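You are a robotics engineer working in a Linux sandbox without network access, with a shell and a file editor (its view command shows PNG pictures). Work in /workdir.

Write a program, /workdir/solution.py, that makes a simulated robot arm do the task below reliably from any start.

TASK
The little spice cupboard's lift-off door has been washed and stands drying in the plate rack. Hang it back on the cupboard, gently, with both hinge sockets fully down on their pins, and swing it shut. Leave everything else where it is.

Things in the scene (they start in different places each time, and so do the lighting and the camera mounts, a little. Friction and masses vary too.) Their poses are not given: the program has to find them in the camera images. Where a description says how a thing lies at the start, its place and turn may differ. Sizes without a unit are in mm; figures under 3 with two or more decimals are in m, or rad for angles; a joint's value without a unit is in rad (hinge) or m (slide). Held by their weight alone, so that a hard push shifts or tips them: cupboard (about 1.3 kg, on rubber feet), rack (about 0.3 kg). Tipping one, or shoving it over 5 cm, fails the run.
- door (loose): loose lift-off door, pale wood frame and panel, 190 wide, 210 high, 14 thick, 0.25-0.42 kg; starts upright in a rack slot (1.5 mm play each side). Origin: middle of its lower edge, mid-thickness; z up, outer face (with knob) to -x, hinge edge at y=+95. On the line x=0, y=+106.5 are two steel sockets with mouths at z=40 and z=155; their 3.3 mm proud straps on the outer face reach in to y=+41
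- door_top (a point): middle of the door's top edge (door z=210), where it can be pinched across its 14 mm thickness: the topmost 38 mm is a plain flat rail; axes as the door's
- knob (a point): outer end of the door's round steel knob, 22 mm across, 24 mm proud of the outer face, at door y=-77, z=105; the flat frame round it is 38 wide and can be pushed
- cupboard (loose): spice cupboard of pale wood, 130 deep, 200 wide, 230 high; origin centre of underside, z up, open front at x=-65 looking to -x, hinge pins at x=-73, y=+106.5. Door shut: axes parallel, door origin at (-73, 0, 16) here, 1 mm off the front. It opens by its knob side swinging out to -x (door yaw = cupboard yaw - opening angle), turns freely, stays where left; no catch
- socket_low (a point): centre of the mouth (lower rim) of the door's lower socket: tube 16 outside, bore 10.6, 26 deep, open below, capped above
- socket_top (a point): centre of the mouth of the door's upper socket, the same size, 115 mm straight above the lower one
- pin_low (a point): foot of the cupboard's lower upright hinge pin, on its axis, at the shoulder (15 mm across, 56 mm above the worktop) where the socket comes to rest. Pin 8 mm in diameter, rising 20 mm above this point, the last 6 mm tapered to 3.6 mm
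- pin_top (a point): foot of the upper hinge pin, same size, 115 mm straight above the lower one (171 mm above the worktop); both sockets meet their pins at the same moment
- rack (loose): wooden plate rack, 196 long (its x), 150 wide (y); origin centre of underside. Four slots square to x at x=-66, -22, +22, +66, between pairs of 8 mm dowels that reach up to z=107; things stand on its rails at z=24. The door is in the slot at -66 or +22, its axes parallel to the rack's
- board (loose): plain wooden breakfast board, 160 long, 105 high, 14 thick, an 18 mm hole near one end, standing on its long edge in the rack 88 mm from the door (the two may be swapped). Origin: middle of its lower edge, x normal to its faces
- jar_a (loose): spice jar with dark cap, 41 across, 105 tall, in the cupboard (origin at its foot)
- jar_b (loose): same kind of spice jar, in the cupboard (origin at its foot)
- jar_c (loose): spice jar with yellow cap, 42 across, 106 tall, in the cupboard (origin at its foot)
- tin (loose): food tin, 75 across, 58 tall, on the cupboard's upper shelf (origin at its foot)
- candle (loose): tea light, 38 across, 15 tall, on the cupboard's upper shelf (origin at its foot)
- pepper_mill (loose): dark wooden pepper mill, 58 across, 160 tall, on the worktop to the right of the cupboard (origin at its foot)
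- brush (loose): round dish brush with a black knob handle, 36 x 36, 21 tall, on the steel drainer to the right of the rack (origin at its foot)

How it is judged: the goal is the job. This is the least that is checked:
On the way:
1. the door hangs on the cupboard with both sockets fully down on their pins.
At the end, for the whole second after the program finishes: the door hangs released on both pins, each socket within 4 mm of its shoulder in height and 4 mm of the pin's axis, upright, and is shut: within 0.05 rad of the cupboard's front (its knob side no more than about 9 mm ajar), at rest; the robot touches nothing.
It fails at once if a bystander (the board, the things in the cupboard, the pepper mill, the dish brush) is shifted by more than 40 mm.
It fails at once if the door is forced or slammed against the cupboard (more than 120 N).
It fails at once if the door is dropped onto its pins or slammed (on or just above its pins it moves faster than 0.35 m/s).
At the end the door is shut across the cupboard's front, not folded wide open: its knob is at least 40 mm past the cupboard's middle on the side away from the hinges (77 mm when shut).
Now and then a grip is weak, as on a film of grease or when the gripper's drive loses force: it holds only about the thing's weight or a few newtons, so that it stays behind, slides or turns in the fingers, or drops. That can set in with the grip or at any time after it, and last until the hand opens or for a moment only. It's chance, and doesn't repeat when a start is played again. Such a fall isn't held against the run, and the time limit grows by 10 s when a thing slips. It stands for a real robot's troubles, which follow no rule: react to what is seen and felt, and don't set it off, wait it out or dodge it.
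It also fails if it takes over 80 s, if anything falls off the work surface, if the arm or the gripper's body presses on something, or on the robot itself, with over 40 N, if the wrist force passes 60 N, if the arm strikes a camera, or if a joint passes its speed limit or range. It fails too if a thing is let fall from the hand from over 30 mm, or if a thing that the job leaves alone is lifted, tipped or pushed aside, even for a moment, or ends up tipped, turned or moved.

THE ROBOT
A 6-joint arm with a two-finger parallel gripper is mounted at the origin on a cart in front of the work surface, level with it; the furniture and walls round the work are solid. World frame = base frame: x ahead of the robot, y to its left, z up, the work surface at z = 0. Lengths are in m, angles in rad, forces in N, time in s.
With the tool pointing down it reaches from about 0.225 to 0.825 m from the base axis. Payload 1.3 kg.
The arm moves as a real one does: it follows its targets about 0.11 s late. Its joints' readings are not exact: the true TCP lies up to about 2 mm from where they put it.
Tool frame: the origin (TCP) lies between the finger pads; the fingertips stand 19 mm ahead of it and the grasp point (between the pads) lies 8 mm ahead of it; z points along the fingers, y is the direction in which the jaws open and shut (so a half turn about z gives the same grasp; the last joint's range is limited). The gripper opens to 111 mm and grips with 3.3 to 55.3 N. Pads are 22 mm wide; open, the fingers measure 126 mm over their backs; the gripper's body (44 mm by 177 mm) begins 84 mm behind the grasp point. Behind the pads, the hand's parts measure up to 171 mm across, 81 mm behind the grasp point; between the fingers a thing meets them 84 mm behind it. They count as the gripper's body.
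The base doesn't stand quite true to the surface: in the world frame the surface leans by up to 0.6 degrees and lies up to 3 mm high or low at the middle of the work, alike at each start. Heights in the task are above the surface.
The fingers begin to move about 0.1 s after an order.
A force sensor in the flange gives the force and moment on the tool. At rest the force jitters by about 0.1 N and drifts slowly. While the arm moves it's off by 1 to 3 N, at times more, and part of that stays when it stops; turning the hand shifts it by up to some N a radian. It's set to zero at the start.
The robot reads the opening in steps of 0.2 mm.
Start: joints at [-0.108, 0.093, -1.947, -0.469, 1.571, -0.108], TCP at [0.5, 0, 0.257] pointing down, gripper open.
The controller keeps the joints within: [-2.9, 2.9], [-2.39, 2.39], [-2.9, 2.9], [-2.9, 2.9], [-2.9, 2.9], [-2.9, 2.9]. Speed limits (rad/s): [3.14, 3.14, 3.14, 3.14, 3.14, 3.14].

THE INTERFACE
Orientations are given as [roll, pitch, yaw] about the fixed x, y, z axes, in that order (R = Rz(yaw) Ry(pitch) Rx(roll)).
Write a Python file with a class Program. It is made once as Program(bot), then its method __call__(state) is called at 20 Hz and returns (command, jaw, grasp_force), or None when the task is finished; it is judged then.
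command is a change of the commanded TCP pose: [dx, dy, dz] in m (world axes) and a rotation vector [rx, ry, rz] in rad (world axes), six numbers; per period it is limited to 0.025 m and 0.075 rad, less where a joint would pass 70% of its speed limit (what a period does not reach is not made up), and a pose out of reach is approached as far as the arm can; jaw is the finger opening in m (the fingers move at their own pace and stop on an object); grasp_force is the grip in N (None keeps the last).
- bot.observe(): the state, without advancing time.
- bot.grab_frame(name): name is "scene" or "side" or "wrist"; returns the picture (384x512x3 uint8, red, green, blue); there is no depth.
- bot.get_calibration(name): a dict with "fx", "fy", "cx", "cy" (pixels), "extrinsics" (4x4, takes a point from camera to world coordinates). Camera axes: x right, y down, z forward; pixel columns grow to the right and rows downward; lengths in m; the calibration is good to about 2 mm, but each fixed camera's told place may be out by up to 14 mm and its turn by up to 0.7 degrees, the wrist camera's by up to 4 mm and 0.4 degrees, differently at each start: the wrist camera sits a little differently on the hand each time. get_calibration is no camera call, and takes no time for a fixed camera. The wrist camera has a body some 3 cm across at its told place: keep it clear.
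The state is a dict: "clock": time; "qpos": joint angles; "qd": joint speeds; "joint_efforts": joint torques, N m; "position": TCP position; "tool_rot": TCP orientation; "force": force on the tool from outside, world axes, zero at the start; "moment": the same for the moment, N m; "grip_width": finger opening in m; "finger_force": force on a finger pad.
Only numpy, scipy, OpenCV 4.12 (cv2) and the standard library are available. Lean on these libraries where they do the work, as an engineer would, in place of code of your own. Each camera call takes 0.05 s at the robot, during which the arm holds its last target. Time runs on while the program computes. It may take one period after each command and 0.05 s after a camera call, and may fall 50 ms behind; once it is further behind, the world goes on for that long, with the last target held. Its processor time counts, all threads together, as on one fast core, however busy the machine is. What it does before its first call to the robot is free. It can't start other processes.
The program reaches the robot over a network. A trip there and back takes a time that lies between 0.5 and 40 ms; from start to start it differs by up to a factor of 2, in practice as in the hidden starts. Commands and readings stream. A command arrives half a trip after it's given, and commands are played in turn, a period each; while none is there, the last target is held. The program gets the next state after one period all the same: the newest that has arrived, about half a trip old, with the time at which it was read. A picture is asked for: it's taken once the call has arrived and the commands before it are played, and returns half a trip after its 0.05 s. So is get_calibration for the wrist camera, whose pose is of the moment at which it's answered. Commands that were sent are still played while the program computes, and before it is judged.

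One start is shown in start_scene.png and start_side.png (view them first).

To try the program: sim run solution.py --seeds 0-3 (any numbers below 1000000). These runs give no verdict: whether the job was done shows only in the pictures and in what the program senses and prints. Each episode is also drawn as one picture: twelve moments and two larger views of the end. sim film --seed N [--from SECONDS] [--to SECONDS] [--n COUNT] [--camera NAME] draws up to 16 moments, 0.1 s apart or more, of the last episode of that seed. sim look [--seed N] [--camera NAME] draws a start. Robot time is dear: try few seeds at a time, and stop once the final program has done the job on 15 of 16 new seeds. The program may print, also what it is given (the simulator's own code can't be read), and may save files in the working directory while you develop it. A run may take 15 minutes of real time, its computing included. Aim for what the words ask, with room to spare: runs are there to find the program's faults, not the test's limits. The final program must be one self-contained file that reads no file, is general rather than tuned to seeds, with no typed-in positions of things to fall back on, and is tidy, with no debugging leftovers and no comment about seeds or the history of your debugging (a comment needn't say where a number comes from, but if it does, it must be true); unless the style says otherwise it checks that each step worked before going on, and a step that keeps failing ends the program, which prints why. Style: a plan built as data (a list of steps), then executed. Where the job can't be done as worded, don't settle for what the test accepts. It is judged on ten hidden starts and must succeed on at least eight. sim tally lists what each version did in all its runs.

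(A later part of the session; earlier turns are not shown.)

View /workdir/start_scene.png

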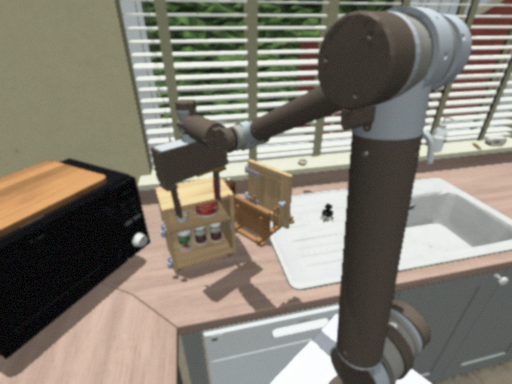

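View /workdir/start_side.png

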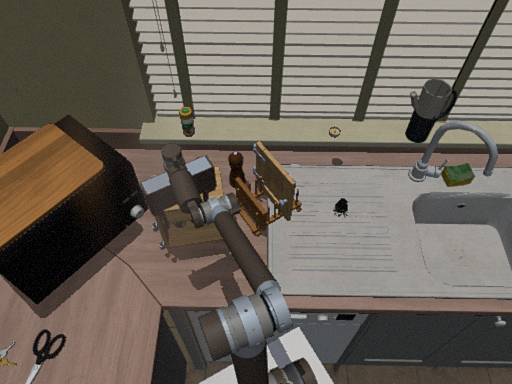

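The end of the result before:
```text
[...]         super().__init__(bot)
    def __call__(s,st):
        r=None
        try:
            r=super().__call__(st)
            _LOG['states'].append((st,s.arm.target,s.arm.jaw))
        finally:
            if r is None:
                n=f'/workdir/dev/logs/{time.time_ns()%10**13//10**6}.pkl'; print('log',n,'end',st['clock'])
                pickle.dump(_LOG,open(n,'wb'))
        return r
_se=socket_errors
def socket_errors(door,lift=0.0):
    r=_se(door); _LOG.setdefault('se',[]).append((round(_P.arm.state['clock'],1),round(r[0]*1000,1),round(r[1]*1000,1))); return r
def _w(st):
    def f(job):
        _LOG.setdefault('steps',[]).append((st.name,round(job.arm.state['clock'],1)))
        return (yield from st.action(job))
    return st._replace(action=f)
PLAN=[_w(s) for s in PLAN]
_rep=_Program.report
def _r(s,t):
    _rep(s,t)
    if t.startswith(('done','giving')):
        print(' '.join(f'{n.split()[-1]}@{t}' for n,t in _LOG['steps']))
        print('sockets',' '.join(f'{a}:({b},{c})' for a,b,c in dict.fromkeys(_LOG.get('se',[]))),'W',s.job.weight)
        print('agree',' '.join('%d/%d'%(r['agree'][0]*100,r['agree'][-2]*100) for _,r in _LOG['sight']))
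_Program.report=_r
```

```bash
cd /workdir && ls pics | head -30; ls dev; sim look --seed 1001 --camera scene; sim look --help 2>&1 | head; python3 dev/show.py 6221799 v 0 1 2 3
```

View /workdir/dev/t.png

```text
film_17_10.png
film_17_11.png
film_17_12.png
film_17_13.png
film_17_14.png
film_17_15.png
film_17_16.png
film_17_17.png
film_18_13.png
film_19_14.png
film_20_15.png
film_21_18.png
film_22_14.png
film_23_19.png
film_24_20.png
film_25_21.png
film_26_19.png
film_27_21.png
film_28_22.png
film_29_19.png
film_30_22.png
film_31_23.png
film_32_22.png
film_3_1.png
film_3_2.png
film_40_1000.png
film_40_1001.png
film_40_1002.png
film_40_1003.png
film_40_1004.png
a.pkl
b.pkl
ctl.py
draw.py
exp1.py
inj.py
inj.sh
inj_13.py
inj_14.py
inj_15.py
inj_18.py
inj_19.py
inj_20.py
inj_21.py
inj_22.py
inj_23.py
l1.txt
l2.txt
logged.py
logs
ma.png
mb.png
p0.py
p0_scene.png
p0_side.png
p0_wrist.png
p1.py
run.sh
show.py
t.png
t1.py
t2.png
t2.py
t3.png
t3.py
t4.png
t4.py
t5.png
ta.png
tb.png
vis.py
wrap_tail.py
picture: /workdir/pics/look_169.png
usage: sim look [-h] [--seed SEED] [--camera CAMERA]

options:
  -h, --help       show this help message and exit
  --seed SEED
  --camera CAMERA
0 2.0 agree [1.00 1.00] arm [ 0.00  0.00  0.00  0.00  0.00 -0.00] door [ 6.01  2.62 -3.49  0.09  0.45  1.31]
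1 2.0 agree [0.99 0.98 1.00] arm [-0.25  0.04 -0.09  0.00  0.04  0.00] door [ 1.21  1.67  0.69 -0.25  0.22  0.95]
2 2.0 agree [1.00 0.99 1.00] arm [ 0.13  0.00 -0.38  0.01  0.08  0.00] door [ 0.01  0.69  0.43 -0.15  0.18 -0.10]
3 4.5 agree [0.99 0.99 1.00] arm [ 0.11 -0.09  0.13 -0.02  0.03  0.01] door [ 0.52  0.78  0.62 -0.25  0.22 -0.19]
4 6.3 agree [0.97 1.00 1.00] arm [-0.09  0.76  0.51  0.01  0.04  0.00] door [-0.15  0.67  1.07 -0.30  0.22 -0.22]
5 7.7 agree [0.96 0.98 0.75] arm [0.20 0.66 0.42 0.03 0.01 0.01] door [-0.32  0.54  0.92 -0.32  0.20 -0.19]
6 10.0 agree [0.00 0.92 0.15] arm [-0.03  0.06  0.47  0.01  0.02  0.01] door [-0.23  0.11  0.47 -0.05 -0.07  0.08]
7 11.0 agree [0.00 0.97 0.00] arm [ 0.00 -0.00  0.00  0.00 -0.00  0.00] door [-0.01  0.01  0.32 -0.36  0.40  0.02]
8 11.9 agree [0.24 0.98 0.00] arm [ 0.11 -0.01 -0.00  0.00  0.01  0.01] door [-0.07  0.07  0.18 -0.21  0.22 -0.06]
9 15.9 agree [0.99 0.97 0.00] arm [ 2.01 -0.33  0.53 -0.04 -0.04 -0.10] door [-0.01  0.06 -0.06 -0.13 -0.03 -0.07]
10 17.9 agree [1.00 1.00 0.00] arm [ 2.17 -0.57 -0.09 -0.03 -0.00 -0.09] door [ 0.01 -0.03 -0.00  0.01  0.16  0.02]
11 20.2 agree [1.00 0.97 0.00] arm [ 1.90 -0.60 -0.04 -0.06 -0.03 -0.06] door [ 1.34 -2.16 -0.16  0.45  0.44  0.81]
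12 24.1 agree [1.00 0.98 0.00] arm [ 0.32 -0.40 -0.26  0.01 -0.02 -0.07] door [ 1.74  0.21 -1.34 -0.28  0.01  1.08]
13 31.9 agree [0.13 0.13 0.00] arm [-3.75 -1.90 -0.14  0.07 -0.14 -0.01] door [-4.47 -9.90 -1.59 -0.67 -0.47  3.06]
14 31.9 agree [0.13 0.13 0.00] arm [-3.83 -1.83 -0.11  0.07 -0.14  0.00] door [ 2.31 -9.94 -1.07 -0.58 -0.38  6.15]
15 31.9 agree [0.13 0.13 0.00] arm [-3.75 -1.90 -0.14  0.07 -0.14 -0.01] door [-4.47 -9.90 -1.59 -0.67 -0.47  3.06]
16 31.9 agree [0.14 0.13 0.00] arm [-3.95 -1.79 -0.29  0.06 -0.13  0.01] door [ 9.27 -8.82 -0.88 -0.24  0.03 12.86]
17 31.9 agree [0.13 0.13 0.00] arm [-3.75 -1.90 -0.14  0.07 -0.14 -0.01] door [-4.47 -9.90 -1.59 -0.67 -0.47  3.06]
18 31.9 agree [0.14 0.23 0.00] arm [-3.41 -1.69 -0.59  0.06 -0.15 -0.03] door [-10.75  -9.49  -9.62  -0.31  -0.43  -4.26]
19 31.9 agree [0.13 0.13 0.00] arm [-3.75 -1.90 -0.14  0.07 -0.14 -0.01] door [-4.47 -9.90 -1.59 -0.67 -0.47  3.06]
20 40.1 agree [0.16 0.14 0.00] arm [-3.62 -1.91 -0.13  0.06 -0.12  0.00] door [-5.19 -8.66 -1.60 -0.27 -0.17  4.11]
21 40.1 agree [0.15 0.13 0.00] arm [-3.64 -1.76 -0.17  0.06 -0.13  0.01] door [ 2.26 -9.54 -1.04 -0.65 -0.49  6.67]
22 40.1 agree [0.16 0.14 0.00] arm [-3.62 -1.91 -0.13  0.06 -0.12  0.00] door [-5.19 -8.66 -1.60 -0.27 -0.17  4.11]
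23 40.1 agree [0.16 0.12 0.00] arm [-3.68 -1.79 -0.32  0.05 -0.12  0.00] door [ 9.61 -9.23 -0.79 -0.29 -0.15 11.54]
24 40.1 agree [0.16 0.14 0.00] arm [-3.62 -1.91 -0.13  0.06 -0.12  0.00] door [-5.19 -8.66 -1.60 -0.27 -0.17  4.11]
25 40.1 agree [0.14 0.09 0.00] arm [-3.40 -1.87 -0.17  0.07 -0.13 -0.00] door [ -5.64 -11.12  -3.37  -0.68  -0.64  -0.66]
26 40.1 agree [0.16 0.14 0.00] arm [-3.62 -1.91 -0.13  0.06 -0.12  0.00] door [-5.19 -8.66 -1.60 -0.27 -0.17  4.11]
27 48.4 agree [0.15 0.14 0.00] arm [-3.37 -1.91  0.11  0.07 -0.13 -0.01] door [-4.59 -9.45 -1.84 -0.41 -0.28  3.70]
28 48.4 agree [0.16 0.13 0.00] arm [-3.42 -1.82 -0.02  0.07 -0.14 -0.01] door [ 2.73 -9.64 -0.97 -0.80 -0.67  6.25]
29 48.4 agree [0.15 0.14 0.00] arm [-3.37 -1.91  0.11  0.07 -0.13 -0.01] door [-4.59 -9.45 -1.84 -0.41 -0.28  3.70]
30 48.4 agree [0.17 0.12 0.00] arm [-3.53 -1.97 -0.16  0.06 -0.13 -0.01] door [ 9.82 -9.79 -0.89 -0.33 -0.16 11.55]
31 48.4 agree [0.15 0.14 0.00] arm [-3.37 -1.91  0.11  0.07 -0.13 -0.01] door [-4.59 -9.45 -1.84 -0.41 -0.28  3.70]
32 48.4 agree [0.14 0.16 0.00] arm [-2.91 -1.47 -0.66  0.05 -0.14 -0.04] door [-9.95 -9.82 -9.80 -0.37 -0.64 -3.89]
33 48.4 agree [0.15 0.14 0.00] arm [-3.37 -1.91  0.11  0.07 -0.13 -0.01] door [-4.59 -9.45 -1.84 -0.41 -0.28  3.70]
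34 56.7 agree [0.15 0.14 0.00] arm [-3.57 -1.85 -0.15  0.06 -0.12 -0.01] door [-5.05 -8.66 -1.56 -0.29 -0.18  4.30]
35 56.7 agree [0.14 0.14 0.00] arm [-3.55 -1.69 -0.09  0.05 -0.13 -0.01] door [ 2.20 -9.23 -1.05 -0.46 -0.29  6.91]
36 56.7 agree [0.15 0.14 0.00] arm [-3.57 -1.85 -0.15  0.06 -0.12 -0.01] door [-5.05 -8.66 -1.56 -0.29 -0.18  4.30]
37 56.7 agree [0.15 0.14 0.00] arm [-3.57 -1.79 -0.37  0.05 -0.12 -0.01] door [ 10.17 -10.25  -0.84  -0.38  -0.23  11.83]
38 56.7 agree [0.15 0.14 0.00] arm [-3.57 -1.85 -0.15  0.06 -0.12 -0.01] door [-5.05 -8.66 -1.56 -0.29 -0.18  4.30]
39 56.7 agree [0.14 0.17 0.00] arm [-3.40 -1.61 -0.12  0.05 -0.12 -0.01] door [-12.12 -11.68  -3.34  -0.44  -0.34  -3.92]
40 56.7 agree [0.15 0.14 0.00] arm [-3.57 -1.85 -0.15  0.06 -0.12 -0.01] door [-5.05 -8.66 -1.56 -0.29 -0.18  4.30]
```

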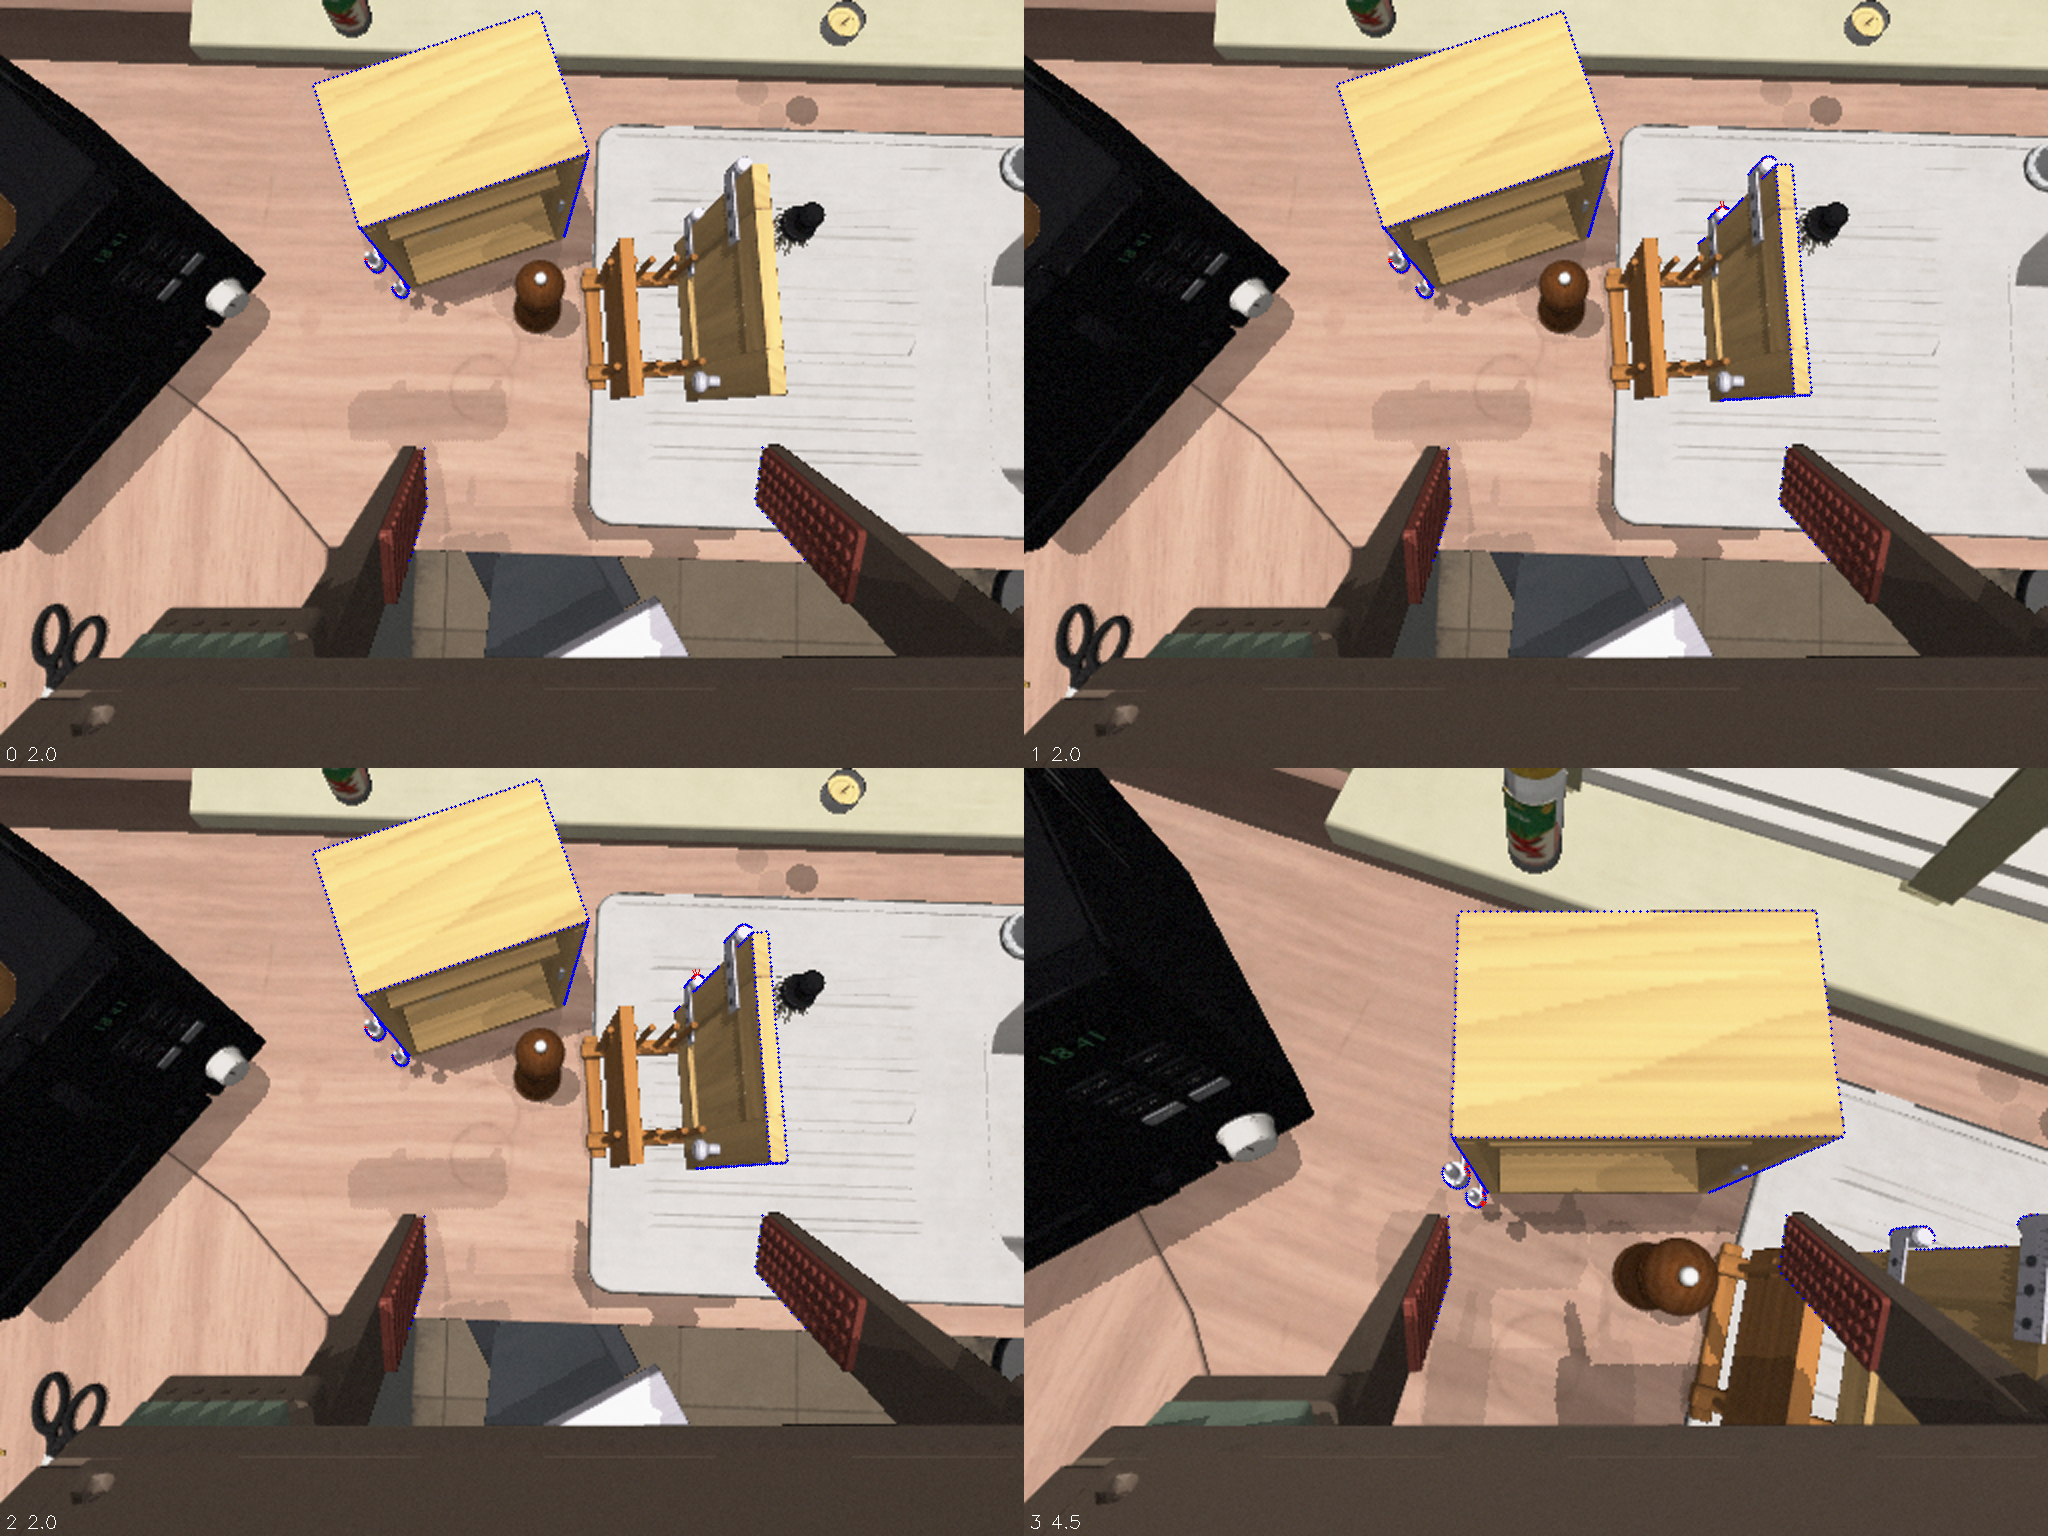

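```bash
cd /workdir && cat > dev/looks.py <<'E'
import subprocess,sys,cv2,numpy as np
cam=sys.argv[1]; seeds=sys.argv[2:]
ims=[]
for s in seeds:
    o=subprocess.run(['sim','look','--seed',s,'--camera',cam],capture_output=True,text=True).stdout
    im=cv2.imread(o.split('picture:')[1].split()[0]); im=cv2.resize(im,(512,384),interpolation=cv2.INTER_AREA)
    cv2.putText(im,s,(5,25),0,0.8,(0,255,255),2); ims.append(im)
while len(ims)%4: ims.append(ims[0]*0)
cv2.imwrite('dev/t.png',np.vstack([np.hstack(ims[i:i+4]) for i in range(0,len(ims),4)]))
E
python3 dev/looks.py scene 1001 2004 2022 2045 2054 2062 2066 2072 2083 2089 2092 2099 2100 2111 2115 2009
```

View /workdir/dev/t.png

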